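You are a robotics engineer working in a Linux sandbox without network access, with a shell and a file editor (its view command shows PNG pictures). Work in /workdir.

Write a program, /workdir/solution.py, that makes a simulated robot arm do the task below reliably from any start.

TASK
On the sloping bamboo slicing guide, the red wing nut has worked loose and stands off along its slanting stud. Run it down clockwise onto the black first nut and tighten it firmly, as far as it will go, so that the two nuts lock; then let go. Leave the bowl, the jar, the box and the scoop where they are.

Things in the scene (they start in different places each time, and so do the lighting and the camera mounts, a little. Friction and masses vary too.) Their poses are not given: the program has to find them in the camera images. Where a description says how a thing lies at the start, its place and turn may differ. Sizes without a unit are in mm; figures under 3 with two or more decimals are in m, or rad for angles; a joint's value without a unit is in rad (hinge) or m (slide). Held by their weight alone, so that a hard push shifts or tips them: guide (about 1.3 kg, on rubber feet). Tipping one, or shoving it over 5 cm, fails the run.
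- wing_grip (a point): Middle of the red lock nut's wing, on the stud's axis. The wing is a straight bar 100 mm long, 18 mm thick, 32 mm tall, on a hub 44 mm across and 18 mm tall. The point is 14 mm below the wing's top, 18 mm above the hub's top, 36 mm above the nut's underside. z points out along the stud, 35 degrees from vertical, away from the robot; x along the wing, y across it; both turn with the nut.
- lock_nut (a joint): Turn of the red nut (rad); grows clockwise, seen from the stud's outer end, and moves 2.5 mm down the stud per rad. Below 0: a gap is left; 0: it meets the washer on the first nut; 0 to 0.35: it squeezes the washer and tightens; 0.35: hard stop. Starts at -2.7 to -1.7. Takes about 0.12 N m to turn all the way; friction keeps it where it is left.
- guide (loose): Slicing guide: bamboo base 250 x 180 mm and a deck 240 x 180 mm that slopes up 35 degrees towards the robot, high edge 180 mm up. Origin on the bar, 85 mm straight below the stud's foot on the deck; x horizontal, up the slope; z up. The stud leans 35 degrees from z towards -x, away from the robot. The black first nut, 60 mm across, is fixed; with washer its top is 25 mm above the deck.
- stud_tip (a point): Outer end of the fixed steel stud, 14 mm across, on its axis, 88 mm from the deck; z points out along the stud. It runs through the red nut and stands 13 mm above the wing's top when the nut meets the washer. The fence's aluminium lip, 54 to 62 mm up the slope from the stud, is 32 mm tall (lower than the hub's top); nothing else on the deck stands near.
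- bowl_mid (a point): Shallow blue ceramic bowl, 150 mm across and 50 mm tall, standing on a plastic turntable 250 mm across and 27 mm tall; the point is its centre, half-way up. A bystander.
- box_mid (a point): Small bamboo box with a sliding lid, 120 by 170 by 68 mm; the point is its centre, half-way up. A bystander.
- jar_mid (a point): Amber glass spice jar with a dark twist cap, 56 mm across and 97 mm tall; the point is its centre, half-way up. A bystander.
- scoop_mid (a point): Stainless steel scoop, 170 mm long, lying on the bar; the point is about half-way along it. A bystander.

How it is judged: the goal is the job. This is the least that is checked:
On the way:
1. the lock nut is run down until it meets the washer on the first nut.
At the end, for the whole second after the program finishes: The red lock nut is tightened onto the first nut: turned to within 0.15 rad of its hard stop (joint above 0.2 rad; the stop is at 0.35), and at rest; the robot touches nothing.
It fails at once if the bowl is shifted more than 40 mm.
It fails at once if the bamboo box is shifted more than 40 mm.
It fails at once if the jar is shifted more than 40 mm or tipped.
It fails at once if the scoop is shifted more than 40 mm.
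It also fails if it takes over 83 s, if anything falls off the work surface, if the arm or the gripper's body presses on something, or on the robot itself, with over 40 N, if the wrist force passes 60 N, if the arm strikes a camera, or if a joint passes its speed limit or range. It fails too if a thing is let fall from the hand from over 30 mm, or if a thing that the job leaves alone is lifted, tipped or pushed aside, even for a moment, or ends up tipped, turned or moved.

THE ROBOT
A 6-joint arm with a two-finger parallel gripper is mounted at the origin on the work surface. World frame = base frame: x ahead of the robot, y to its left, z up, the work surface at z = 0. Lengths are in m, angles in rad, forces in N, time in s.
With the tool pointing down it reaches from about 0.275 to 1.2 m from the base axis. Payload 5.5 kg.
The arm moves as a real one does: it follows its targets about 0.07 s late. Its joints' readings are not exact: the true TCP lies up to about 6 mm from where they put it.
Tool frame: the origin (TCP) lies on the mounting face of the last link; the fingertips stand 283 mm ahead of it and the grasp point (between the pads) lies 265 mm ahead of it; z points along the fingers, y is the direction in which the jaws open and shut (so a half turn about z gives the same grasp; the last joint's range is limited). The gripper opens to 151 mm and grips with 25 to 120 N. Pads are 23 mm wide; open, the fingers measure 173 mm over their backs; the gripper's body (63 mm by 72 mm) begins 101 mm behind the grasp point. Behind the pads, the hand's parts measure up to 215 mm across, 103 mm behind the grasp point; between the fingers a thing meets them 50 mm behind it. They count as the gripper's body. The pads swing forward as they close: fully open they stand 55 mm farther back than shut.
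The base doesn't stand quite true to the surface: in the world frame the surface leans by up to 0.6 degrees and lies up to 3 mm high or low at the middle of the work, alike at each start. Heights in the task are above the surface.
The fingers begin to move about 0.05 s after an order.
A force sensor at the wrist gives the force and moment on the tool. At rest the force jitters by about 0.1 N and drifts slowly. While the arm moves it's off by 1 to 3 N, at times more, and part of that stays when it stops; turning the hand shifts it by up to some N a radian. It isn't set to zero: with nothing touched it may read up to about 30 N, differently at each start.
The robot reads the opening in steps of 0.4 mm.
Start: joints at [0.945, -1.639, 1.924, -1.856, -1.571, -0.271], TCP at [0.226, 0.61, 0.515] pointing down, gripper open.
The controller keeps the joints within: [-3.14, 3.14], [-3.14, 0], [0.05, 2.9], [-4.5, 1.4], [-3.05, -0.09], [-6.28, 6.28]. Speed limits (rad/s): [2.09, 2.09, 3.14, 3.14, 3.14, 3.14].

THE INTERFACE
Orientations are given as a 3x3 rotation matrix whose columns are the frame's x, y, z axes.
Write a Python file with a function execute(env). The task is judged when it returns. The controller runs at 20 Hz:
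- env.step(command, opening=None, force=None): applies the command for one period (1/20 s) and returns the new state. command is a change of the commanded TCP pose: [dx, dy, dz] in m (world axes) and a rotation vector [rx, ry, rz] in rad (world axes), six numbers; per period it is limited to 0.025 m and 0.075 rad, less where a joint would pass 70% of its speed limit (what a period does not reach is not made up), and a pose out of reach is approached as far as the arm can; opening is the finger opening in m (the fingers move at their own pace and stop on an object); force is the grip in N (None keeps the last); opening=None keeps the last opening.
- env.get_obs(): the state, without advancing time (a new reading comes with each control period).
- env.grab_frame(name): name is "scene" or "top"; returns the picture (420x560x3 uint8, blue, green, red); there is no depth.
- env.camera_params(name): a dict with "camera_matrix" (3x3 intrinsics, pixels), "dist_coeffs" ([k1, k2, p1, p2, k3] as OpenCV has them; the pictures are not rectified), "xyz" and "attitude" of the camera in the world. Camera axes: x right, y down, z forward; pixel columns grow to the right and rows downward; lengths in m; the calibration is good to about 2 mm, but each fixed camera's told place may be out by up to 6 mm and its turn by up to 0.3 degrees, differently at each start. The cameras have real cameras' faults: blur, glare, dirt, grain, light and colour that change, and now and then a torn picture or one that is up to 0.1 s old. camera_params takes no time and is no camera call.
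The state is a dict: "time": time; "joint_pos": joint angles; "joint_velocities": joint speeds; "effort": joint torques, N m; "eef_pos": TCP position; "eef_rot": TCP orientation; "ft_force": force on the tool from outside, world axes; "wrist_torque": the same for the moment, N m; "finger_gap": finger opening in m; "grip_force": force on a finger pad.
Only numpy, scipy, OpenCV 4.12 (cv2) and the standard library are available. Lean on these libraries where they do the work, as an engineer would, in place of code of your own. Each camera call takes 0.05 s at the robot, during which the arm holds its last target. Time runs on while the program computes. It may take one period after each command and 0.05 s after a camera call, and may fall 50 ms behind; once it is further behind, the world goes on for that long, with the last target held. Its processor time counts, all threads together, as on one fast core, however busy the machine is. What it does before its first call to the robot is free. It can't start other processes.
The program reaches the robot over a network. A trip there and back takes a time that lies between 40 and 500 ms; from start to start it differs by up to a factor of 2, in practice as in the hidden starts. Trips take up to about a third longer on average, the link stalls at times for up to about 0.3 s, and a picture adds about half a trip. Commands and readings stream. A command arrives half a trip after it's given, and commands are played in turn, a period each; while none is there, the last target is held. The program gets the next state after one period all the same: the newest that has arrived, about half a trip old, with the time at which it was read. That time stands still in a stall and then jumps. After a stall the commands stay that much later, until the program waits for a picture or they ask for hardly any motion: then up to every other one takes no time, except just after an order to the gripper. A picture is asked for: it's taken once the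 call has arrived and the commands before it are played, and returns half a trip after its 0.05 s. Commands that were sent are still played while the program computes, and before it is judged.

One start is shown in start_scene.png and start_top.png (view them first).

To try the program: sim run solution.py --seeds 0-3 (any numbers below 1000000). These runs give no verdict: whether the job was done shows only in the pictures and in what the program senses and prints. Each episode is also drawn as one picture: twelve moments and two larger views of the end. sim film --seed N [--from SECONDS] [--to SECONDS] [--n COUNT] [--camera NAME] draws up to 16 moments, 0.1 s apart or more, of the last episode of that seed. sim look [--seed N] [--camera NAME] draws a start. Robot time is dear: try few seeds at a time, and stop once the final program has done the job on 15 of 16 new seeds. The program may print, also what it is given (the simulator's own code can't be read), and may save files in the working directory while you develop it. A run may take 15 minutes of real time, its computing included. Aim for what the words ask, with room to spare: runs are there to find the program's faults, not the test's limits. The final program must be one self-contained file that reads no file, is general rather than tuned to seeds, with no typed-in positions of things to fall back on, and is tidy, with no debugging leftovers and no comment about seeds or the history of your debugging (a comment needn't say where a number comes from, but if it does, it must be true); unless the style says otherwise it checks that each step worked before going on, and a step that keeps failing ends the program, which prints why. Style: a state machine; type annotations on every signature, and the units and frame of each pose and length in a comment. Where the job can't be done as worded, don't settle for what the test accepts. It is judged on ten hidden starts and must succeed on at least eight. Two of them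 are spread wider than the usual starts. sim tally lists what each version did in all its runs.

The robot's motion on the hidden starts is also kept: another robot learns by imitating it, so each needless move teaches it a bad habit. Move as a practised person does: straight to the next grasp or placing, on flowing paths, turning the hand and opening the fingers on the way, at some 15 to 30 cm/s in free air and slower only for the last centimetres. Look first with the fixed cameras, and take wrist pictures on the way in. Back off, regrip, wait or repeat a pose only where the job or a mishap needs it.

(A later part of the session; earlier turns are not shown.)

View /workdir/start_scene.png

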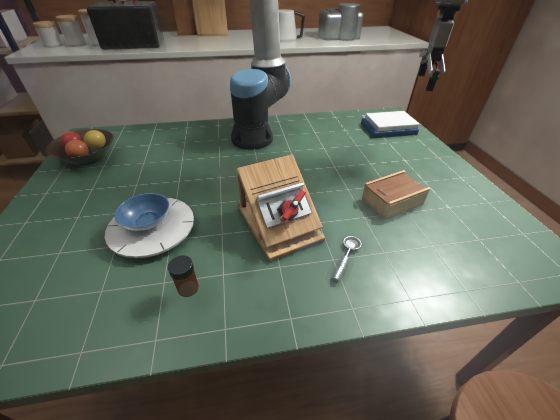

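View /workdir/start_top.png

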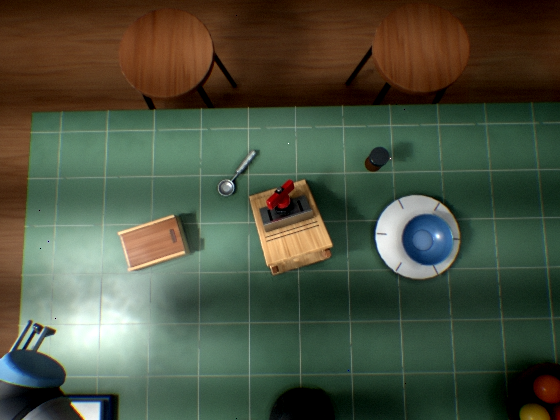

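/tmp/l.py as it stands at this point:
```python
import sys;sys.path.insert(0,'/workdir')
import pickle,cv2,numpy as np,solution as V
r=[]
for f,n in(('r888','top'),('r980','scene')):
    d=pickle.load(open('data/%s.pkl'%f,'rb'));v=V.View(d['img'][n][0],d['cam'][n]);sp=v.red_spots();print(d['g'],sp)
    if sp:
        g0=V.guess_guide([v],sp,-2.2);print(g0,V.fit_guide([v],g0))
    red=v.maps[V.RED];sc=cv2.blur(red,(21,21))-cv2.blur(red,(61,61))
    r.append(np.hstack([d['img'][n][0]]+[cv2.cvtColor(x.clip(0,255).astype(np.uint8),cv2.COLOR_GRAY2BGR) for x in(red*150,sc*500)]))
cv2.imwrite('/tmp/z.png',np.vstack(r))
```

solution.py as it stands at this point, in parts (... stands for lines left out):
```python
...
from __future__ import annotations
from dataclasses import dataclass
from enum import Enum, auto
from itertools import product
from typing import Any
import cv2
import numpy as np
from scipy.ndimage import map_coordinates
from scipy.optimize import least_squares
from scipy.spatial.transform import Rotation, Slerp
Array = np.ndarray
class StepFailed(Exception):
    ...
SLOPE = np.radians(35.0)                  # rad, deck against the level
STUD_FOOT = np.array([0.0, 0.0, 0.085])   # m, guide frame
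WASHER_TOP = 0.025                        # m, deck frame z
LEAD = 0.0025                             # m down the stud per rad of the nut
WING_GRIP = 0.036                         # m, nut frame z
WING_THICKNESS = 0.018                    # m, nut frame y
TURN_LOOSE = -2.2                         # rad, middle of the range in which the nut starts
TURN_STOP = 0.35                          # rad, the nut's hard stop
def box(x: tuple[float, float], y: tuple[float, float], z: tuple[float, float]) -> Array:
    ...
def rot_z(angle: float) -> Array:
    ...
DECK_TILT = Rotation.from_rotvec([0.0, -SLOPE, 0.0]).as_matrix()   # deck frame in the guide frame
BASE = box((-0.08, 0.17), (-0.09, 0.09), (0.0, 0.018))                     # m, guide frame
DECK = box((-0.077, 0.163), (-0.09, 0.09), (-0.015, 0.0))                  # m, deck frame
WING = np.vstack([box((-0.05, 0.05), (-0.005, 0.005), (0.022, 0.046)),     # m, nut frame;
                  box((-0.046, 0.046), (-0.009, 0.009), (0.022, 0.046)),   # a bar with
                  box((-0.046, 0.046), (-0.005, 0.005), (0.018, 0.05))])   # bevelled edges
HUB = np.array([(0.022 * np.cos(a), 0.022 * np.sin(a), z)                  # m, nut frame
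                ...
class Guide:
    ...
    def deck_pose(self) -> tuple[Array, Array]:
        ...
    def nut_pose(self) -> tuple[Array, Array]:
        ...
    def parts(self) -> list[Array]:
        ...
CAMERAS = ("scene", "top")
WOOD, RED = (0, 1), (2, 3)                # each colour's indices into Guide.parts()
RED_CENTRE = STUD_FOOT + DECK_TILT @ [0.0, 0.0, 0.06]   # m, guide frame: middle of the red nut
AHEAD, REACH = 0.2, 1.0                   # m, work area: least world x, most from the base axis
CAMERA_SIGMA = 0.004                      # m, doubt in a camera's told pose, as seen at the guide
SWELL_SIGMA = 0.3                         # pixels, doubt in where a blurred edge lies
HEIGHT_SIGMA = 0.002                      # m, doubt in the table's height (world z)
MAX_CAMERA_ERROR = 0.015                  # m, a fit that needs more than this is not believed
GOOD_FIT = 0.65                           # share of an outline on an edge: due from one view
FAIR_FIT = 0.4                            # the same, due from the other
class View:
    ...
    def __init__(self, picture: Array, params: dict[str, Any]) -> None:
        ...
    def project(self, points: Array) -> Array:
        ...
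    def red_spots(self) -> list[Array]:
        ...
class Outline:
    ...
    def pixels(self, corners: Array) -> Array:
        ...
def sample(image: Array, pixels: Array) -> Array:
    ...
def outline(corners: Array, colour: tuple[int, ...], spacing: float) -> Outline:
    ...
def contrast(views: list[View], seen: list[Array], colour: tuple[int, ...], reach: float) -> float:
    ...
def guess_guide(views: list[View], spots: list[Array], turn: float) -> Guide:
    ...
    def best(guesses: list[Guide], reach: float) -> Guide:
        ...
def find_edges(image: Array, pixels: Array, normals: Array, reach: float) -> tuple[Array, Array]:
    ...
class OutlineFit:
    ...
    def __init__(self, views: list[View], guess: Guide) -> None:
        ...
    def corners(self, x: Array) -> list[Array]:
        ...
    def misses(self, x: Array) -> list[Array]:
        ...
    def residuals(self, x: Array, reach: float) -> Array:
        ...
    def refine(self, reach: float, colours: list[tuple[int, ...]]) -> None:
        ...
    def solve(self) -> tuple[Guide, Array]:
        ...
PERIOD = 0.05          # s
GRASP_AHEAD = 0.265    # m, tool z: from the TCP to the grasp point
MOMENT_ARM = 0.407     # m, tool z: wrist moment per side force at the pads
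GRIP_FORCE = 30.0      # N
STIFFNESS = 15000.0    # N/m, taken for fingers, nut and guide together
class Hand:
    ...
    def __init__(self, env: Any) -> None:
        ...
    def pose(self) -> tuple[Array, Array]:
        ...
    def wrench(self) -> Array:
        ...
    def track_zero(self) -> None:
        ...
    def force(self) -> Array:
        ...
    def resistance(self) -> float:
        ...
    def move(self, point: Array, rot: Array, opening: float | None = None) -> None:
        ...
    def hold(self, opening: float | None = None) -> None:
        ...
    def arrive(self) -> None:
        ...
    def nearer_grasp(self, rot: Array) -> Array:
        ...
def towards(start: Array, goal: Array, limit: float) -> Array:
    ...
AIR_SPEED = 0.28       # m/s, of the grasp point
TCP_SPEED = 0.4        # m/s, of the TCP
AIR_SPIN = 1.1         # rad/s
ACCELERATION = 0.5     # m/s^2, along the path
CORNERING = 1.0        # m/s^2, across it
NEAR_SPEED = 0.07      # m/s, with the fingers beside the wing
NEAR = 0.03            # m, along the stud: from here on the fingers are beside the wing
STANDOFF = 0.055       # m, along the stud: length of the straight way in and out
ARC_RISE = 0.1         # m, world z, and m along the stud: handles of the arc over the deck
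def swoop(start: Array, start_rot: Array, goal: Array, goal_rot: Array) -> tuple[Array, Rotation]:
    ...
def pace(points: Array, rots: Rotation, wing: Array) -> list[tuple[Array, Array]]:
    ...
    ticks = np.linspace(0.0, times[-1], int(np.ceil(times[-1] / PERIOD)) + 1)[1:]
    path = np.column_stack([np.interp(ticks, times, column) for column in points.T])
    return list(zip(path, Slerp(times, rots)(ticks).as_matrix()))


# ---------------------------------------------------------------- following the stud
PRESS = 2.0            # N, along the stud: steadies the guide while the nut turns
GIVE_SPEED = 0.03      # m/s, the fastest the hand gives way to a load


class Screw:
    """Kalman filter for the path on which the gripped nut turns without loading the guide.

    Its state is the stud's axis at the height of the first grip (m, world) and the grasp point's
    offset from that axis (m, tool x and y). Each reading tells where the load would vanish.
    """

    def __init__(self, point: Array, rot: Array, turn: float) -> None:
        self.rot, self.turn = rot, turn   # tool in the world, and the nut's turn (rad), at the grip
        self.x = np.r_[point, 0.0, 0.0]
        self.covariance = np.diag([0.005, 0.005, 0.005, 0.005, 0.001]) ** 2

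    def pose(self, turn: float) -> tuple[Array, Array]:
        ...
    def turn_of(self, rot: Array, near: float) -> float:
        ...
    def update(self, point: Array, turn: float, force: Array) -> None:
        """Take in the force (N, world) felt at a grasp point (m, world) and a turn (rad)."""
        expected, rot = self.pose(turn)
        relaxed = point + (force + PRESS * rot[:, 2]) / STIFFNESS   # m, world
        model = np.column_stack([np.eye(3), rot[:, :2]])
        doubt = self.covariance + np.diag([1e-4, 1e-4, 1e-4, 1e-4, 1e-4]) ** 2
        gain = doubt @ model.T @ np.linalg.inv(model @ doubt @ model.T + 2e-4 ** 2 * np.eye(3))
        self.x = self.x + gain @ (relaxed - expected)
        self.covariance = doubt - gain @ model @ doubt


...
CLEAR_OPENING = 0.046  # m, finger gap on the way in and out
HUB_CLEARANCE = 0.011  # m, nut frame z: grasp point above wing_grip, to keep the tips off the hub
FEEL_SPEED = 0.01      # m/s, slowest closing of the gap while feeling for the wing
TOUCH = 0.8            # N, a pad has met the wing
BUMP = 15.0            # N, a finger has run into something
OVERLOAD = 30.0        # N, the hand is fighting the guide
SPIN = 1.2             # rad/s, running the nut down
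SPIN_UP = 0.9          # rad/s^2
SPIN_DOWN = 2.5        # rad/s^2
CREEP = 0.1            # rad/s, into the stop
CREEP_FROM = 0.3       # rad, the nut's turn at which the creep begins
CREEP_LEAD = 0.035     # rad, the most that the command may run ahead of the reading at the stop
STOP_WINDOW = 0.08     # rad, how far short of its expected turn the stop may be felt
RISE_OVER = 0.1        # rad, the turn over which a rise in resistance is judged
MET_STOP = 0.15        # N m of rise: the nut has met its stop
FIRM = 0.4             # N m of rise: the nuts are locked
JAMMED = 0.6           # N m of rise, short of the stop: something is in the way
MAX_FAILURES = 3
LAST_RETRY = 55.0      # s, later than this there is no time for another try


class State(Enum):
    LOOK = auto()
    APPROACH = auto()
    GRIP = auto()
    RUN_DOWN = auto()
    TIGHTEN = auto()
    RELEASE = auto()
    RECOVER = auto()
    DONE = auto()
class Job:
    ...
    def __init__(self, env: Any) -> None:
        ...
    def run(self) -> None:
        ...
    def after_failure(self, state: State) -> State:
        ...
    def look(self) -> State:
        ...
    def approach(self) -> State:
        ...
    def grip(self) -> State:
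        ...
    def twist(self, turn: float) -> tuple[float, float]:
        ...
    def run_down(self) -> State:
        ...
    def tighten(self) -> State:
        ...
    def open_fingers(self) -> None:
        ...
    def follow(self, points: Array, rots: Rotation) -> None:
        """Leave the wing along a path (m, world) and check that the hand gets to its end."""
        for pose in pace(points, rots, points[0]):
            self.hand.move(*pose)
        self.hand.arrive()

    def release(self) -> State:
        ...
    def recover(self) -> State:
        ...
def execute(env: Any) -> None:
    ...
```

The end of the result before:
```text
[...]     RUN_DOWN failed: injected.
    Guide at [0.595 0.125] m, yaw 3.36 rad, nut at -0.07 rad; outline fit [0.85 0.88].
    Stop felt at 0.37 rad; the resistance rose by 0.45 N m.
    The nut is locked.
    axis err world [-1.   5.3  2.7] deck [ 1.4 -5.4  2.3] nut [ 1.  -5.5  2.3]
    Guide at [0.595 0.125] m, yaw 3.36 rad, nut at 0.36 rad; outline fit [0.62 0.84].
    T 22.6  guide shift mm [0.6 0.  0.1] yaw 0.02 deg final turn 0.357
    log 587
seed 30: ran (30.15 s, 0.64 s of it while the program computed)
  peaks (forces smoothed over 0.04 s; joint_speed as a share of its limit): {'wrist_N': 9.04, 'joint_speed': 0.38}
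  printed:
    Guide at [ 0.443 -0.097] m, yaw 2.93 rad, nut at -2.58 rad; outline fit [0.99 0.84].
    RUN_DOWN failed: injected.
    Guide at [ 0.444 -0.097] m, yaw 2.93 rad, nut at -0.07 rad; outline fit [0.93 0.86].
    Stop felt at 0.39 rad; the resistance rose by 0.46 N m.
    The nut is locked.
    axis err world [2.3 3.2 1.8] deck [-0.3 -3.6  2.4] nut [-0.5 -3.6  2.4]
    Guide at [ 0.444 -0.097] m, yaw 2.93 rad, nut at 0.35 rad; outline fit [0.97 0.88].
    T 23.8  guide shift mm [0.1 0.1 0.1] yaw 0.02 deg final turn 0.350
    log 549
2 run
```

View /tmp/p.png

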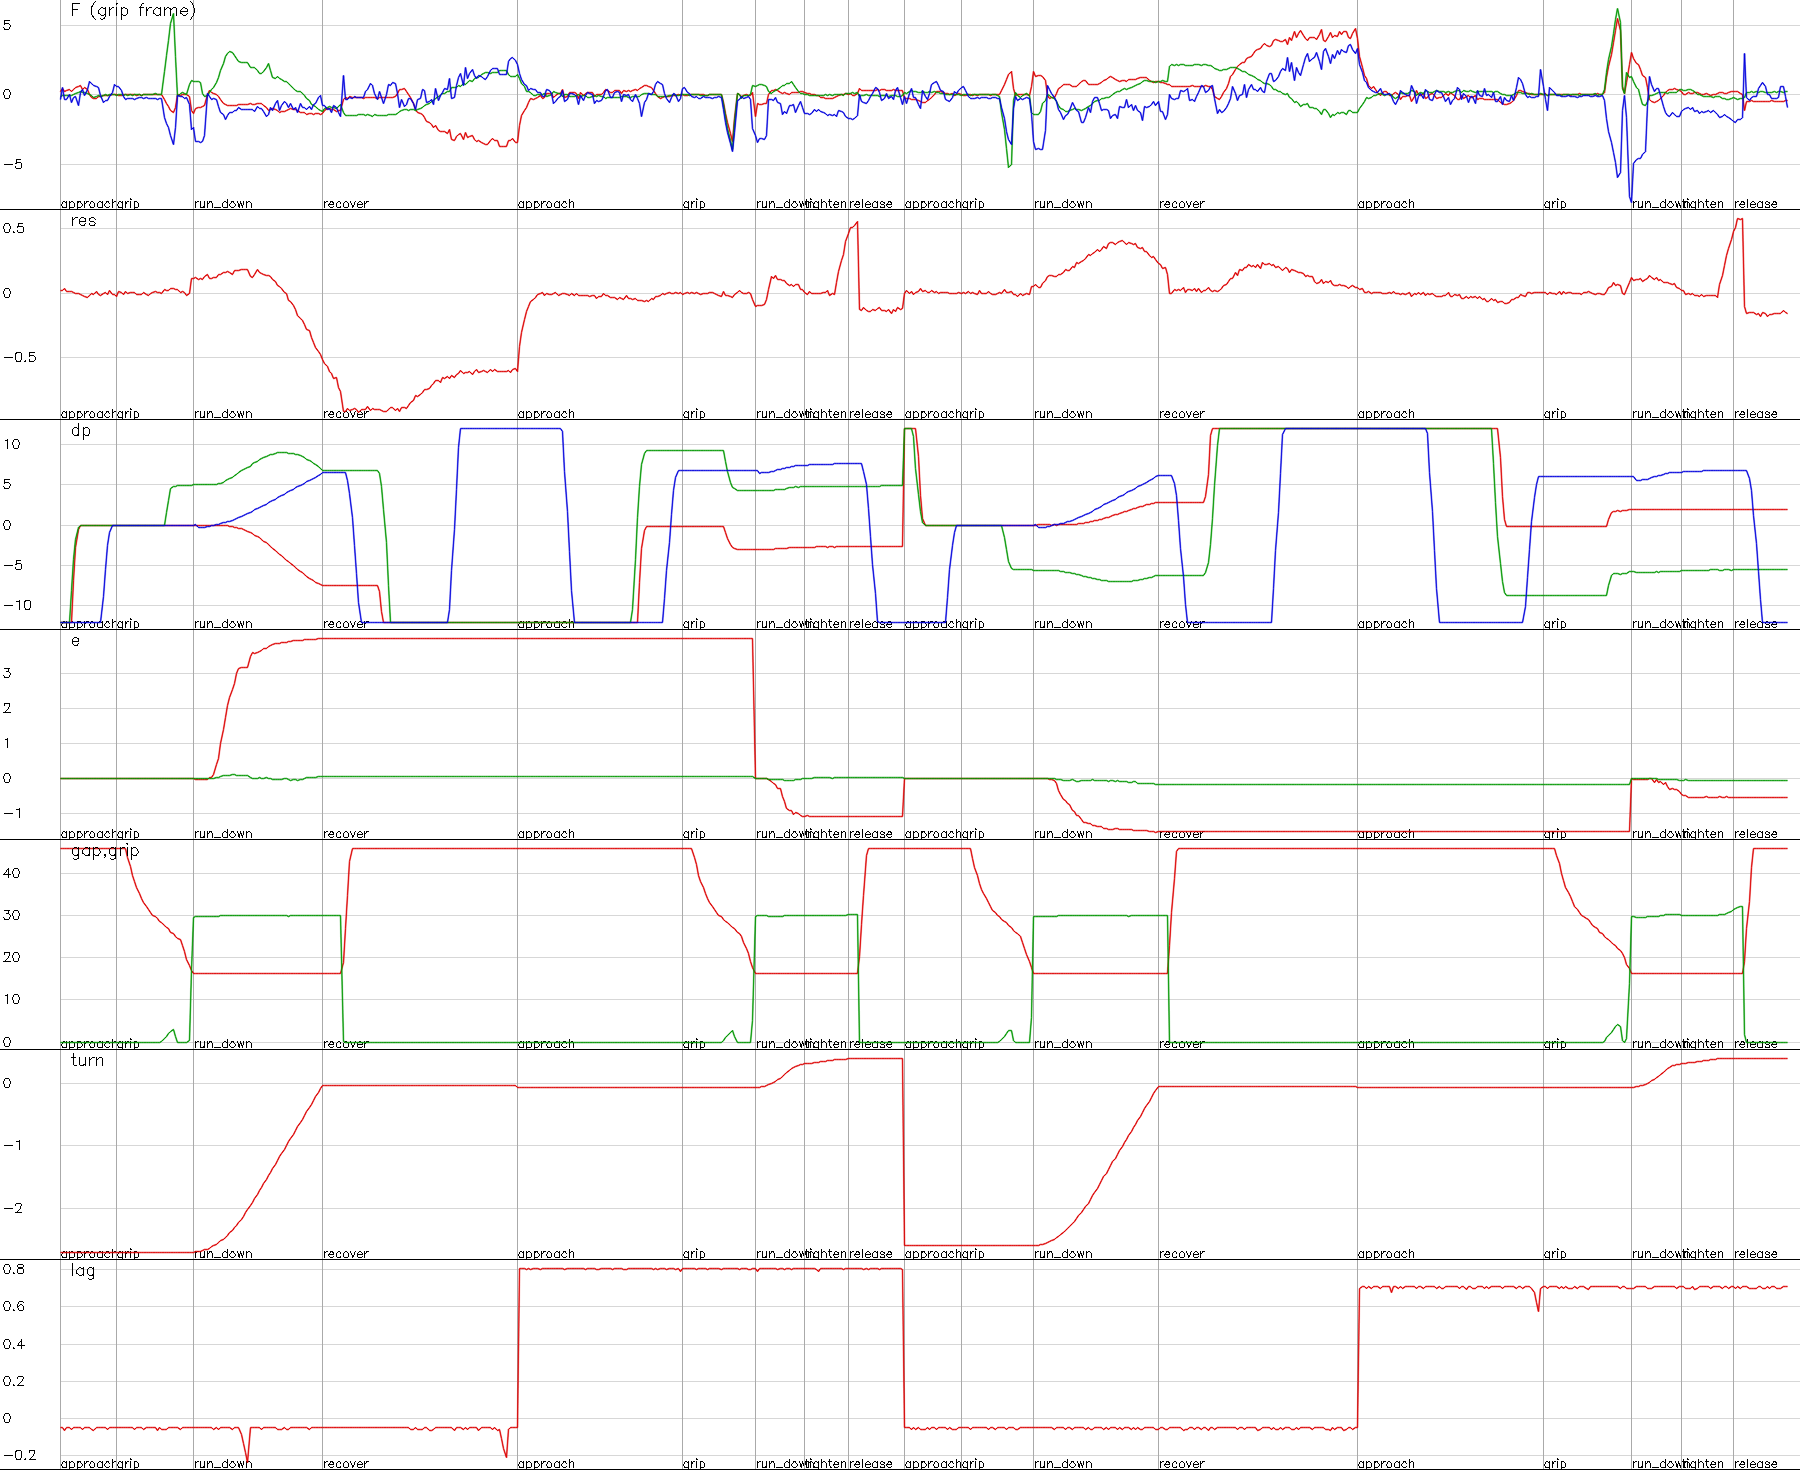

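```bash
cd /workdir; python3 - <<'E'
s=open('solution.py').read()
a="            self.hand.move(*pose)\n        self.hand.arrive()"
assert a in s
s=s.replace(a,"            self.hand.move(*pose)\n            self.hand.track_zero()\n        self.hand.arrive()")
s=s.replace("""        doubt = self.covariance + np.diag([1e-4, 1e-4, 1e-4, 1e-4, 1e-4]) ** 2
        gain = doubt @ model.T @ np.linalg.inv(model @ doubt @ model.T + 2e-4 ** 2 * np.eye(3))""","""        doubt = self.covariance + SLIP_SIGMA ** 2 * np.eye(5)
        gain = doubt @ model.T @ np.linalg.inv(model @ doubt @ model.T + FEEL_SIGMA ** 2 * np.eye(3))""")
s=s.replace("gives way to a load\n","gives way to a load\nSLIP_SIGMA = 0.0001    # m per reading, how far the guide or the grip may slip\nFEEL_SIGMA = 0.0002    # m, doubt in one reading of where the load would vanish\n")
s=s.replace("np.diag([0.005, 0.005, 0.005, 0.005, 0.001]) ** 2\n","np.diag([0.005, 0.005, 0.005, 0.005, 0.001]) ** 2   # m^2\n")
s=s.replace("class State(Enum):\n","class State(Enum):\n    \"\"\"The steps of the job.\"\"\"\n")
open('solution.py','w').write(s)
import ast
for n in ast.walk(ast.parse(s)):
    if isinstance(n,ast.Lambda): print('lambda')
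    if isinstance(n,ast.FunctionDef) and (n.returns is None or any(a.annotation is None and a.arg!='self' for a in n.args.args)): print(n.name)
print(max(map(len,s.splitlines())))
E
sed -n '/^# -* the hand/,$p' solution.py
```

```bash
cd /workdir; sim run solution.py --seeds 1000-1007
```

```text
104
# ---------------------------------------------------------------- the hand
PERIOD = 0.05          # s
GRASP_AHEAD = 0.265    # m, tool z: from the TCP to the grasp point
MOMENT_ARM = 0.407     # m, tool z: wrist moment per side force at the pads
GRIP_FORCE = 30.0      # N
STIFFNESS = 15000.0    # N/m, taken for fingers, nut and guide together


class Hand:
    """The arm, commanded by its grasp point, and the load that its fingers feel."""

    def __init__(self, env: Any) -> None:
        self.env = env
        self.state = env.get_obs()
        self.fresh = True                                  # the last step brought a new reading
        self.point, self.rot = self.pose()                 # commanded: m, world; tool in world
        self.zero = self.wrench()                          # N and N m, world: read when unloaded

    def pose(self) -> tuple[Array, Array]:
        """The measured grasp point (m, world) and tool orientation (world)."""
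        rot = np.array(self.state["eef_rot"])
        return self.state["eef_pos"] + GRASP_AHEAD * rot[:, 2], rot

    def wrench(self) -> Array:
        """The wrist sensor's raw force (N) and moment (N m), world axes."""
        return np.r_[self.state["ft_force"], self.state["wrist_torque"]]

    def track_zero(self) -> None:
        """Let the sensor's zero follow its reading, while nothing is touched."""
        self.zero += 0.3 * (self.wrench() - self.zero)

    def force(self) -> Array:
        """Force on the pads (N, world); sideways it comes from the moment, which drifts less."""
        load, axis = self.wrench() - self.zero, self.pose()[1][:, 2]
        return np.cross(load[3:], axis) / MOMENT_ARM + (load[:3] @ axis) * axis

    def resistance(self) -> float:
        """Moment (N m) against a clockwise turn, that is, about tool -z."""
        return float((self.zero - self.wrench())[3:] @ self.pose()[1][:, 2])

    def move(self, point: Array, rot: Array, opening: float | None = None) -> None:
        """For one period, command the grasp point (m, world), orientation and opening (m)."""
        shift = point - self.point - GRASP_AHEAD * (rot[:, 2] - self.rot[:, 2])   # m, world
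        twist = Rotation.from_matrix(rot @ self.rot.T).as_rotvec()                # rad, world
        before = self.state["time"]
        self.state = self.env.step(np.r_[shift, twist], opening, GRIP_FORCE)
        self.fresh = self.state["time"] > before
        self.point, self.rot = point, rot

    def hold(self, opening: float | None = None) -> None:
        """Stay put for one period, ordering an opening (m) if one is given."""
        self.move(self.point, self.rot, opening)

    def arrive(self) -> None:
        """Check that the arm has followed its commands, allowing for its lag."""
        for _ in range(int(1.5 / PERIOD)):
            point, rot = self.pose()
            if np.linalg.norm(point - self.point) < 0.006 and np.abs(rot - self.rot).max() < 0.03:
                return
            self.hold()
        self.point, self.rot = self.pose()
        raise StepFailed("the arm did not get to where it was sent")

    def nearer_grasp(self, rot: Array) -> Array:
        """Of a tool orientation (world) and its half turn about z, the one nearer to the present."""
        flipped = rot @ rot_z(np.pi)
        return rot if np.sum(rot * self.rot) >= np.sum(flipped * self.rot) else flipped


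def towards(start: Array, goal: Array, limit: float) -> Array:
    """The point (m, world) at most limit (m) from start on the way to goal."""
    return start + (goal - start) * min(1.0, limit / (np.linalg.norm(goal - start) + 1e-12))


# ---------------------------------------------------------------- paths through the air
AIR_SPEED = 0.28       # m/s, of the grasp point
TCP_SPEED = 0.4        # m/s, of the TCP
AIR_SPIN = 1.1         # rad/s
ACCELERATION = 0.5     # m/s^2, along the path
CORNERING = 1.0        # m/s^2, across it
NEAR_SPEED = 0.07      # m/s, with the fingers beside the wing
NEAR = 0.03            # m, along the stud: from here on the fingers are beside the wing
STANDOFF = 0.055       # m, along the stud: length of the straight way in and out
ARC_RISE = 0.1         # m, world z, and m along the stud: handles of the arc over the deck


def swoop(start: Array, start_rot: Array, goal: Array, goal_rot: Array) -> tuple[Array, Rotation]:
    """Grasp points (m, world) and orientations on an arc that ends straight along the goal's z."""
    axis = goal_rot[:, 2]
    gate = goal - STANDOFF * axis                                  # m, world
    handle = gate - ARC_RISE * axis                                # m, world
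    crest = (start + handle) / 2                                   # m, world
    crest[2] = max(start[2], gate[2] + ARC_RISE)
    t = np.linspace(0.0, 1.0, 200)[:, None]
    arc = ((1 - t) ** 3 * start + 3 * t * (1 - t) ** 2 * crest
           + 3 * t ** 2 * (1 - t) * handle + t ** 3 * gate)
    line = np.linspace(gate, goal, 40)[1:]
    blend = np.vstack([t * t * (3 - 2 * t), np.ones((len(line), 1))])
    twist = Rotation.from_matrix(goal_rot @ start_rot.T).as_rotvec()   # rad, world
    return np.vstack([arc, line]), Rotation.from_rotvec(blend * twist) * Rotation.from_matrix(start_rot)


def pace(points: Array, rots: Rotation, wing: Array) -> list[tuple[Array, Array]]:
    """One pose (m, world) per period along a path, from rest to rest, slow near wing (m, world)."""
    steps = np.linalg.norm(np.diff(points, axis=0), axis=1) + 1e-9            # m
    tcp = points - rots.apply([0.0, 0.0, GRASP_AHEAD])                        # m, world
    least = np.max([steps / AIR_SPEED, np.linalg.norm(np.diff(tcp, axis=0), axis=1) / TCP_SPEED,
                    (rots[1:] * rots[:-1].inv()).magnitude() / AIR_SPIN], axis=0)   # s per step
    speed = np.r_[0.0, (steps / least)[1:], 0.0]                              # m/s
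    heading = np.diff(points, axis=0) / steps[:, None]
    bend = np.linalg.norm(np.diff(heading, axis=0), axis=1) / steps[1:] + 1e-9   # 1/m
    speed[1:-1] = np.minimum(speed[1:-1], np.sqrt(CORNERING / bend))
    near = np.linalg.norm(points - wing, axis=1) < NEAR
    speed[near] = np.minimum(speed[near], NEAR_SPEED)
    way = np.r_[0.0, np.cumsum(steps)]                                        # m along the path
    speed = np.sqrt(np.min(speed ** 2 + 2 * ACCELERATION * np.abs(way[:, None] - way), axis=1))
    times = np.r_[0.0, np.cumsum(2 * steps / (speed[:-1] + speed[1:]))]       # s
    ticks = np.linspace(0.0, times[-1], int(np.ceil(times[-1] / PERIOD)) + 1)[1:]
    path = np.column_stack([np.interp(ticks, times, column) for column in points.T])
    return list(zip(path, Slerp(times, rots)(ticks).as_matrix()))


# ---------------------------------------------------------------- following the stud
PRESS = 2.0            # N, along the stud: steadies the guide while the nut turns
GIVE_SPEED = 0.03      # m/s, the fastest the hand gives way to a load
SLIP_SIGMA = 0.0001    # m per reading, how far the guide or the grip may slip
FEEL_SIGMA = 0.0002    # m, doubt in one reading of where the load would vanish


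class Screw:
    """Kalman filter for the path on which the gripped nut turns without loading the guide.

    Its state is the stud's axis at the height of the first grip (m, world) and the grasp point's
    offset from that axis (m, tool x and y). Each reading tells where the load would vanish.
    """

    def __init__(self, point: Array, rot: Array, turn: float) -> None:
        self.rot, self.turn = rot, turn   # tool in the world, and the nut's turn (rad), at the grip
        self.x = np.r_[point, 0.0, 0.0]
        self.covariance = np.diag([0.005, 0.005, 0.005, 0.005, 0.001]) ** 2   # m^2

    def pose(self, turn: float) -> tuple[Array, Array]:
        """Grasp point (m, world) and tool orientation (world) at the nut's turn (rad)."""
        rot = self.rot @ rot_z(turn - self.turn)
        return self.x[:3] + rot @ np.r_[self.x[3:], LEAD * (turn - self.turn)], rot

    def turn_of(self, rot: Array, near: float) -> float:
        """The nut's turn (rad) for a tool orientation (world), within half a turn of near (rad)."""
        return near + Rotation.from_matrix(self.pose(near)[1].T @ rot).as_rotvec()[2]

    def update(self, point: Array, turn: float, force: Array) -> None:
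        """Take in the force (N, world) felt at a grasp point (m, world) and a turn (rad)."""
        expected, rot = self.pose(turn)
        relaxed = point + (force + PRESS * rot[:, 2]) / STIFFNESS   # m, world
        model = np.column_stack([np.eye(3), rot[:, :2]])
        doubt = self.covariance + SLIP_SIGMA ** 2 * np.eye(5)
        gain = doubt @ model.T @ np.linalg.inv(model @ doubt @ model.T + FEEL_SIGMA ** 2 * np.eye(3))
        self.x = self.x + gain @ (relaxed - expected)
        self.covariance = doubt - gain @ model @ doubt


# ---------------------------------------------------------------- the job
CLEAR_OPENING = 0.046  # m, finger gap on the way in and out
HUB_CLEARANCE = 0.011  # m, nut frame z: grasp point above wing_grip, to keep the tips off the hub
FEEL_SPEED = 0.01      # m/s, slowest closing of the gap while feeling for the wing
TOUCH = 0.8            # N, a pad has met the wing
BUMP = 15.0            # N, a finger has run into something
OVERLOAD = 30.0        # N, the hand is fighting the guide
SPIN = 1.2             # rad/s, running the nut down
SPIN_UP = 0.9          # rad/s^2
SPIN_DOWN = 2.5        # rad/s^2
CREEP = 0.1            # rad/s, into the stop
CREEP_FROM = 0.3       # rad, the nut's turn at which the creep begins
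CREEP_LEAD = 0.035     # rad, the most that the command may run ahead of the reading at the stop
STOP_WINDOW = 0.08     # rad, how far short of its expected turn the stop may be felt
RISE_OVER = 0.1        # rad, the turn over which a rise in resistance is judged
MET_STOP = 0.15        # N m of rise: the nut has met its stop
FIRM = 0.4             # N m of rise: the nuts are locked
JAMMED = 0.6           # N m of rise, short of the stop: something is in the way
MAX_FAILURES = 3
LAST_RETRY = 55.0      # s, later than this there is no time for another try


class State(Enum):
    """The steps of the job."""
    LOOK = auto()
    APPROACH = auto()
    GRIP = auto()
    RUN_DOWN = auto()
    TIGHTEN = auto()
    RELEASE = auto()
    RECOVER = auto()
    DONE = auto()


class Job:
    """The state machine: each state's method does its step, checks it and names the next state."""

    guide: Guide
    screw: Screw

    def __init__(self, env: Any) -> None:
        self.env = env
        self.hand = Hand(env)
        self.home = self.hand.pose()   # m, world, and orientation: out of the cameras' way
        self.turn = TURN_LOOSE         # rad, the nut's turn as last seen or commanded
        self.felt: list[tuple[float, float]] = []   # turn (rad) and resistance (N m) in this grip
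        self.locked = False
        self.failures = 0

    def run(self) -> None:
        """Step through the states until the job is done or keeps failing."""
        steps = {State.LOOK: self.look, State.APPROACH: self.approach, State.GRIP: self.grip,
                 State.RUN_DOWN: self.run_down, State.TIGHTEN: self.tighten,
                 State.RELEASE: self.release, State.RECOVER: self.recover}
        state = State.LOOK
        while state is not State.DONE:
            try:
                state = steps[state]()
            except StepFailed as reason:
                print(f"{state.name} failed: {reason}.")
                state = self.after_failure(state)
        print("The nut is locked." if self.locked else "The nut is not locked.")

    def after_failure(self, state: State) -> State:
        """The state that follows a failed one: another try, or letting go and giving up."""
        self.failures += 1
        at_wing = state not in (State.LOOK, State.RELEASE, State.RECOVER)
        if self.failures < MAX_FAILURES and self.hand.state["time"] < LAST_RETRY:
            return State.RECOVER if at_wing else state
        print("Giving up: no tries or no time left.")
        return State.RELEASE if at_wing else State.DONE

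    def look(self) -> State:
        """Find the guide and the wing; if a picture is poor, combine it with further ones."""
        pictures: dict[str, list[Array]] = {name: [] for name in CAMERAS}
        for _ in range(3):
            for name in CAMERAS:
                pictures[name].append(self.env.grab_frame(name))
            views = [View(np.median(pictures[name], axis=0), self.env.camera_params(name))
                     for name in CAMERAS]
            spots = [spot for view in views for spot in view.red_spots()]   # m, world
            if not spots:
                raise StepFailed("nothing red is in sight within the arm's reach")
            guide, shares = OutlineFit(views, guess_guide(views, spots, self.turn)).solve()
            if shares.max() >= GOOD_FIT and shares.min() >= FAIR_FIT:
                break
        else:
            # One camera is blinded or misled; the other will do, with the table's known height.
            fits = [OutlineFit([view], guess_guide([view], spots, self.turn)).solve() for view in views]
            guide, shares = fits[int(np.argmax([share[0] for _, share in fits]))]
            if shares[0] < GOOD_FIT:
                raise StepFailed("the guide's outline fits in neither camera")
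        self.guide, self.turn = guide, guide.turn
        print(f"Guide at {guide.origin[:2].round(3)} m, yaw {guide.yaw:.2f} rad, "
              f"nut at {guide.turn:.2f} rad; outline fit {shares.round(2)}.")
        return State.APPROACH

    def approach(self) -> State:
        """Swing over the deck and come down the stud with the fingers astride the wing."""
        hand = self.hand
        seat, nut = self.guide.nut_pose()
        goal = seat + (WING_GRIP + HUB_CLEARANCE) * nut[:, 2]   # m, world
        rot = hand.nearer_grasp(nut @ np.diag([1.0, -1.0, -1.0]))
        for pose in pace(*swoop(hand.point, hand.rot, goal, rot), goal):
            hand.move(*pose, CLEAR_OPENING)
            if np.linalg.norm(hand.force()) > BUMP:
                raise StepFailed("the fingers ran into something")
            hand.track_zero()
        hand.arrive()
        return State.GRIP

    def grip(self) -> State:
        """Close gently, shifting across to the wing's middle as soon as one pad touches it."""
        hand = self.hand
        across = hand.rot[:, 1]   # world: the direction in which the jaws shut
        middle = hand.point       # m, world: where the grasp point belongs
        order = CLEAR_OPENING     # m
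        touched = False
        for _ in range(int(6.0 / PERIOD)):
            point, gap = hand.pose()[0], hand.state["finger_gap"]
            slack = max(gap - WING_THICKNESS, 0.0)   # m
            push = float(hand.force() @ across)      # N
            if np.linalg.norm(hand.force()) > OVERLOAD:
                raise StepFailed("the fingers pressed too hard while closing")
            if hand.state["grip_force"] > 0.7 * GRIP_FORCE:
                if abs(gap - WING_THICKNESS) > 0.004:
                    raise StepFailed(f"the fingers shut to {gap * 1000:.0f} mm, not on the wing")
                self.screw = Screw(hand.point, hand.rot, self.turn)
                self.felt = [(self.turn, hand.resistance())]
                return State.RUN_DOWN
            if gap > CLEAR_OPENING - 0.004:
                hand.track_zero()
            elif abs(push) > TOUCH:
                offset = (point - middle) @ across + np.sign(push) * slack / 2 + push / STIFFNESS
                middle, touched = middle + offset * across, True
            # The closing slows as the pads near the wing, and is brisk again once they are centred.
            centred = touched and np.linalg.norm(middle - hand.point) < 0.0005
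            speed = max(FEEL_SPEED, 2.5 * (order - WING_THICKNESS - 0.008), 0.03 * centred)   # m/s
            order = order - speed * PERIOD if order > WING_THICKNESS else 0.0
            hand.move(towards(hand.point, middle, GIVE_SPEED * PERIOD), hand.rot, order)
        raise StepFailed("the fingers took no grip")

    def twist(self, turn: float) -> tuple[float, float]:
        """Command the nut's turn (rad) for one period.

        Returns the measured turn (rad) and the recent rise in resistance (N m). The resistance
        itself tells little, because the sensor's zero wanders as the hand turns.
        """
        hand = self.hand
        point, rot = self.screw.pose(turn)
        hand.move(towards(hand.point, point, GIVE_SPEED * PERIOD), rot)
        self.turn = turn
        point, rot = hand.pose()
        measured = self.screw.turn_of(rot, turn)
        if hand.fresh:
            self.screw.update(point, measured, hand.force())
        if np.linalg.norm(hand.force()) > OVERLOAD:
            raise StepFailed("the hand is straining against the guide")
        if abs(hand.state["finger_gap"] - WING_THICKNESS) > 0.005:
            raise StepFailed("the wing slipped in the fingers")
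        if measured > self.felt[-1][0]:
            self.felt.append((measured, hand.resistance()))
        before = np.interp(min(measured, TURN_STOP) - RISE_OVER, *zip(*self.felt))   # N m
        return measured, hand.resistance() - float(before)

    def run_down(self) -> State:
        """Turn briskly until the nut squeezes the washer, slowing just short of the stop."""
        speed = 0.0   # rad/s
        while self.turn < CREEP_FROM:
            braking = np.sqrt(CREEP ** 2 + 2 * SPIN_DOWN * (CREEP_FROM - self.turn))   # rad/s
            speed = min(SPIN, speed + SPIN_UP * PERIOD, max(braking - SPIN_DOWN * PERIOD, CREEP))
            measured, rise = self.twist(self.turn + speed * PERIOD)
            if rise > JAMMED and measured < TURN_STOP - STOP_WINDOW:
                raise StepFailed(f"the nut jammed at {measured:.2f} rad")
        return State.TIGHTEN

    def tighten(self) -> State:
        """Creep on until the stop pushes back firmly."""
        measured, rise = CREEP_FROM, 0.0   # rad, N m
        for _ in range(int(6.0 / PERIOD)):
            limit = max(measured, CREEP_FROM) + CREEP_LEAD * (1.0 if rise < MET_STOP else 0.4)   # rad
            measured, rise = self.twist(float(np.clip(limit, self.turn, self.turn + CREEP * PERIOD)))
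            if rise > FIRM:
                if measured < TURN_STOP - STOP_WINDOW:
                    raise StepFailed(f"the nut stuck at {measured:.2f} rad, short of its stop")
                print(f"Stop felt at {measured:.2f} rad; the resistance rose by {rise:.2f} N m.")
                self.locked = True
                return State.RELEASE
            if measured > TURN_STOP + 3 * STOP_WINDOW:
                break
        raise StepFailed("no stop was felt")

    def open_fingers(self) -> None:
        """Open the fingers until they stand clear of the wing."""
        for _ in range(int(2.0 / PERIOD)):
            self.hand.hold(CLEAR_OPENING)
            if self.hand.state["finger_gap"] > WING_THICKNESS + 0.008:
                return
        raise StepFailed("the fingers did not open")

    def follow(self, points: Array, rots: Rotation) -> None:
        """Leave the wing along a path (m, world) and check that the hand gets to its end."""
        for pose in pace(points, rots, points[0]):
            self.hand.move(*pose)
            self.hand.track_zero()
        self.hand.arrive()

    def release(self) -> State:
        """Let go and draw the hand back along the stud."""
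        hand = self.hand
        self.open_fingers()
        points = np.linspace(hand.point, hand.point - STANDOFF * hand.rot[:, 2], 40)   # m, world
        self.follow(points, Rotation.from_matrix([hand.rot] * len(points)))
        return State.DONE

    def recover(self) -> State:
        """Let go and return to where the hand hides nothing from the cameras."""
        hand = self.hand
        self.open_fingers()
        points, rots = swoop(self.home[0], hand.nearer_grasp(self.home[1]), hand.point, hand.rot)
        self.follow(points[::-1], rots[::-1])
        return State.LOOK


def execute(env: Any) -> None:
    """Entry point."""
    Job(env).run()
```

```text
seed 1000: ran (13.61 s, 0.23 s of it while the program computed)
  peaks (forces smoothed over 0.04 s; joint_speed as a share of its limit): {'wrist_N': 6.64, 'joint_speed': 0.38}
  printed:
    Guide at [0.492 0.079] m, yaw 2.70 rad, nut at -2.41 rad; outline fit [0.96 0.91].
    Stop felt at 0.38 rad; the resistance rose by 0.43 N m.
    The nut is locked.
seed 1001: ran (14.27 s, 0.24 s of it while the program computed)
  peaks (forces smoothed over 0.04 s; joint_speed as a share of its limit): {'wrist_N': 5.35, 'joint_speed': 0.38}
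  printed:
    Guide at [ 0.638 -0.1  ] m, yaw 3.28 rad, nut at -2.33 rad; outline fit [0.93 0.92].
    Stop felt at 0.37 rad; the resistance rose by 0.40 N m.
    The nut is locked.
seed 1002: ran (13.83 s, 0.26 s of it while the program computed)
  peaks (forces smoothed over 0.04 s; joint_speed as a share of its limit): {'wrist_N': 5.69, 'joint_speed': 0.38}
  printed:
    Guide at [ 0.603 -0.089] m, yaw 2.89 rad, nut at -2.11 rad; outline fit [0.83 0.92].
    Stop felt at 0.38 rad; the resistance rose by 0.42 N m.
    The nut is locked.
seed 1003: ran (13.75 s, 0.24 s of it while the program computed)
  peaks (forces smoothed over 0.04 s; joint_speed as a share of its limit): {'wrist_N': 5.47, 'joint_speed': 0.38}
  printed:
    Guide at [ 0.533 -0.001] m, yaw 3.18 rad, nut at -1.99 rad; outline fit [0.92 0.91].
    Stop felt at 0.38 rad; the resistance rose by 0.44 N m.
    The nut is locked.
seed 1004: ran (13.07 s, 0.25 s of it while the program computed)
  peaks (forces smoothed over 0.04 s; joint_speed as a share of its limit): {'wrist_N': 4.81, 'joint_speed': 0.38}
  printed:
    Guide at [ 0.538 -0.13 ] m, yaw 3.26 rad, nut at -1.92 rad; outline fit [0.94 0.89].
    Stop felt at 0.38 rad; the resistance rose by 0.46 N m.
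    The nut is locked.
seed 1005: ran (12.52 s, 0.26 s of it while the program computed)
  peaks (forces smoothed over 0.04 s; joint_speed as a share of its limit): {'wrist_N': 7.06, 'joint_speed': 0.38}
  printed:
    Guide at [0.579 0.05 ] m, yaw 3.26 rad, nut at -1.83 rad; outline fit [0.9  0.91].
    Stop felt at 0.38 rad; the resistance rose by 0.44 N m.
    The nut is locked.
seed 1006: ran (14.31 s, 0.23 s of it while the program computed)
  peaks (forces smoothed over 0.04 s; joint_speed as a share of its limit): {'wrist_N': 5.43, 'joint_speed': 0.38}
  printed:
    Guide at [ 0.601 -0.054] m, yaw 3.02 rad, nut at -2.44 rad; outline fit [0.8  0.93].
    Stop felt at 0.38 rad; the resistance rose by 0.40 N m.
    The nut is locked.
seed 1007: ran (13.18 s, 0.24 s of it while the program computed)
  peaks (forces smoothed over 0.04 s; joint_speed as a share of its limit): {'wrist_N': 5.94, 'joint_speed': 0.38}
  printed:
    Guide at [0.591 0.09 ] m, yaw 3.30 rad, nut at -1.84 rad; outline fit [0.77 0.93].
    Stop felt at 0.37 rad; the resistance rose by 0.40 N m.
    The nut is locked.
seed 1000 drawn, picture: /workdir/pics/film_32_1000.png
seed 1001 drawn, picture: /workdir/pics/film_32_1001.png
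seed 1002 drawn, picture: /workdir/pics/film_32_1002.png
seed 1003 drawn, picture: /workdir/pics/film_32_1003.png
seed 1004 drawn, picture: /workdir/pics/film_32_1004.png
seed 1005 drawn, picture: /workdir/pics/film_32_1005.png
seed 1006 drawn, picture: /workdir/pics/film_32_1006.png
seed 1007 drawn, picture: /workdir/pics/film_32_1007.png
8 run
```

```bash
cd /workdir; sim run solution.py --seeds 1008-1015 | grep -v -e drawn -e printed; sim tally; python3 - <<'E'
import cv2,glob,numpy as np
ims=[]
for s in range(1000,1016):
    im=cv2.imread(glob.glob('pics/film_*_%d.png'%s)[0])[675:]
    a=cv2.resize(im[150:330,200:400],None,fx=1.4,fy=1.4);b=cv2.resize(im[120:300,770:970],None,fx=1.4,fy=1.4)
    x=np.hstack([a,b]);cv2.putText(x,str(s),(4,18),0,.6,(0,255,255),2);ims.append(x)
cv2.imwrite('/tmp/z.png',np.vstack([np.hstack(ims[4*i:4*i+4]) for i in range(4)]))
E
sim film --seed 1001 --from 0.5 --to 13.5 --n 16
```

View /tmp/z.png

```text
seed 1008: ran (12.92 s, 0.23 s of it while the program computed)
  peaks (forces smoothed over 0.04 s; joint_speed as a share of its limit): {'wrist_N': 4.71, 'joint_speed': 0.45}
    Guide at [0.447 0.145] m, yaw 3.42 rad, nut at -2.47 rad; outline fit [0.78 0.92].
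    Stop felt at 0.38 rad; the resistance rose by 0.40 N m.
    The nut is locked.
seed 1009: ran (12.61 s, 0.23 s of it while the program computed)
  peaks (forces smoothed over 0.04 s; joint_speed as a share of its limit): {'wrist_N': 5.72, 'joint_speed': 0.38}
    Guide at [0.501 0.087] m, yaw 3.54 rad, nut at -1.77 rad; outline fit [0.92 0.93].
    Stop felt at 0.38 rad; the resistance rose by 0.41 N m.
    The nut is locked.
seed 1010: ran (12.77 s, 0.23 s of it while the program computed)
  peaks (forces smoothed over 0.04 s; joint_speed as a share of its limit): {'wrist_N': 4.19, 'joint_speed': 0.38}
    Guide at [0.541 0.058] m, yaw 3.50 rad, nut at -2.29 rad; outline fit [0.82 0.93].
    Stop felt at 0.38 rad; the resistance rose by 0.45 N m.
    The nut is locked.
seed 1011: ran (13.27 s, 0.23 s of it while the program computed)
  peaks (forces smoothed over 0.04 s; joint_speed as a share of its limit): {'wrist_N': 7.51, 'joint_speed': 0.38}
    Guide at [ 0.477 -0.1  ] m, yaw 2.47 rad, nut at -2.06 rad; outline fit [0.94 0.93].
    Stop felt at 0.37 rad; the resistance rose by 0.43 N m.
    The nut is locked.
seed 1012: ran (13.52 s, 0.22 s of it while the program computed)
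  peaks (forces smoothed over 0.04 s; joint_speed as a share of its limit): {'wrist_N': 5.19, 'joint_speed': 0.38}
    Guide at [0.471 0.047] m, yaw 3.57 rad, nut at -2.39 rad; outline fit [0.93 0.91].
    Stop felt at 0.38 rad; the resistance rose by 0.43 N m.
    The nut is locked.
seed 1013: ran (14.22 s, 0.17 s of it while the program computed)
  peaks (forces smoothed over 0.04 s; joint_speed as a share of its limit): {'wrist_N': 10.96, 'joint_speed': 0.38}
    Guide at [ 0.542 -0.17 ] m, yaw 2.57 rad, nut at -1.71 rad; outline fit [0.83 0.89].
    Stop felt at 0.38 rad; the resistance rose by 0.46 N m.
    The nut is locked.
seed 1014: ran (13.81 s, 0.17 s of it while the program computed)
  peaks (forces smoothed over 0.04 s; joint_speed as a share of its limit): {'wrist_N': 5.96, 'joint_speed': 0.38}
    Guide at [ 0.497 -0.081] m, yaw 3.46 rad, nut at -2.08 rad; outline fit [0.84 0.92].
    Stop felt at 0.38 rad; the resistance rose by 0.46 N m.
    The nut is locked.
seed 1015: ran (13.26 s, 0.23 s of it while the program computed)
  peaks (forces smoothed over 0.04 s; joint_speed as a share of its limit): {'wrist_N': 6.25, 'joint_speed': 0.4}
    Guide at [0.527 0.135] m, yaw 3.43 rad, nut at -2.42 rad; outline fit [0.9  0.94].
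    Stop felt at 0.39 rad; the resistance rose by 0.41 N m.
    The nut is locked.
8 run
version 1, grab.py: 2 runs, on seeds 0-1; peak wrist force 0 N, highest fall 0 mm, largest shift of a thing to be left alone 0 mm
version 2, grab.py: 10 runs, on seeds 2-11; peak wrist force 0 N, highest fall 0 mm, largest shift of a thing to be left alone 0 mm
version 3, exp.py: 1 runs, on seeds 1; peak wrist force 30 N, highest fall 0 mm, largest shift of a thing to be left alone 0 mm
version 4, dev.py: 3 runs, on seeds 0,8,11; peak wrist force 14 N, highest fall 0 mm, largest shift of a thing to be left alone 0 mm
version 5, dev.py: 6 runs, on seeds 8,20-24; peak wrist force 12 N, highest fall 0 mm, largest shift of a thing to be left alone 0 mm
version 6, dev.py: 2 runs, on seeds 23,30; peak wrist force 9 N, highest fall 0 mm, largest shift of a thing to be left alone 0 mm
version 7, solution.py as it stands: 16 runs, on seeds 1000-1015; peak wrist force 11 N, highest fall 0 mm, largest shift of a thing to be left alone 0 mm
picture: /workdir/pics/part_0_1001.png
```

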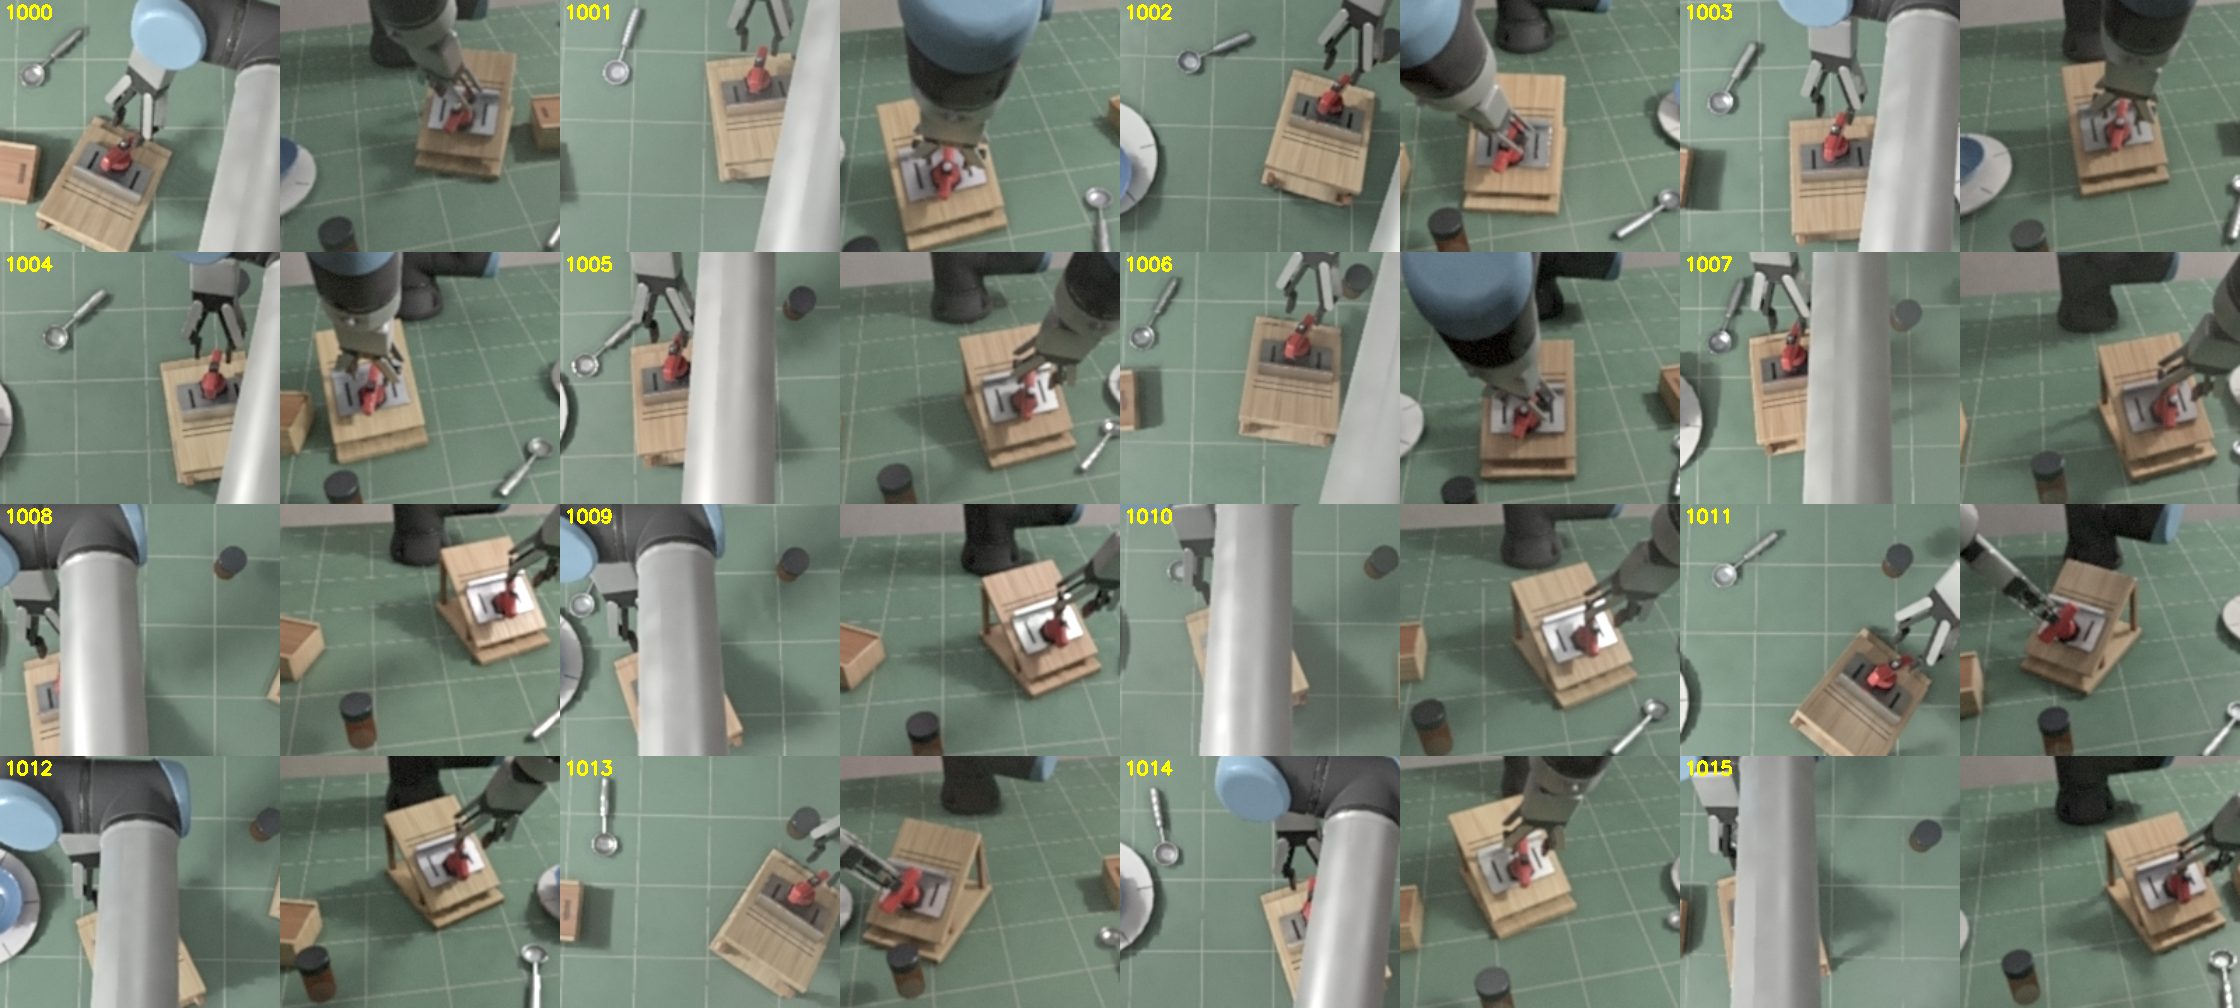

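View /workdir/pics/part_0_1001.png

```bash
cd /workdir; mkdir -p dev && mv cal.py dev.py dev_tail.py exp.py exp_tail.py grab.py pl.py pr.py tp.py tv.py vis.py data dev/; rm -rf __pycache__; ls; sim tally | tail -1
```

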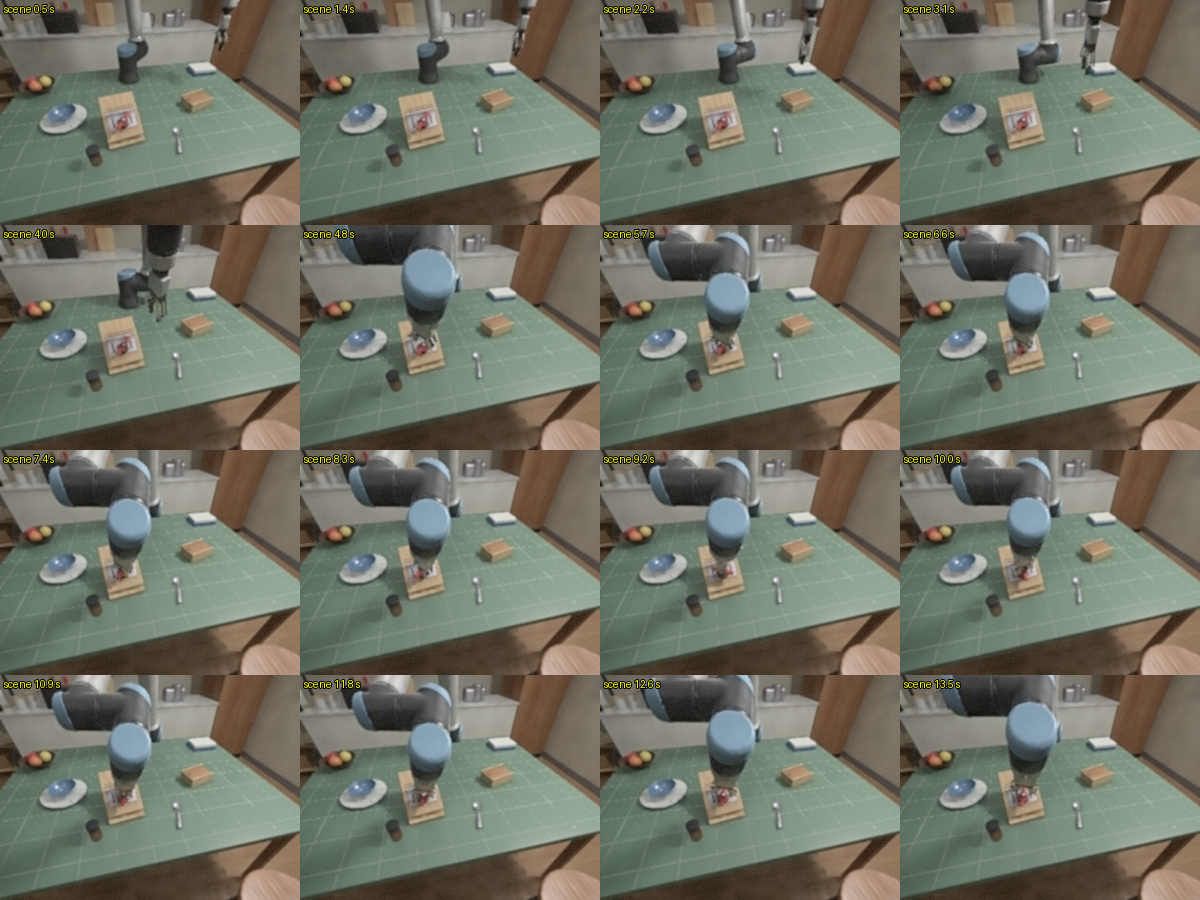

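```text
dev
pics
solution.py
start_scene.png
start_top.png
version 7, solution.py as it stands: 16 runs, on seeds 1000-1015; peak wrist force 11 N, highest fall 0 mm, largest shift of a thing to be left alone 0 mm
```

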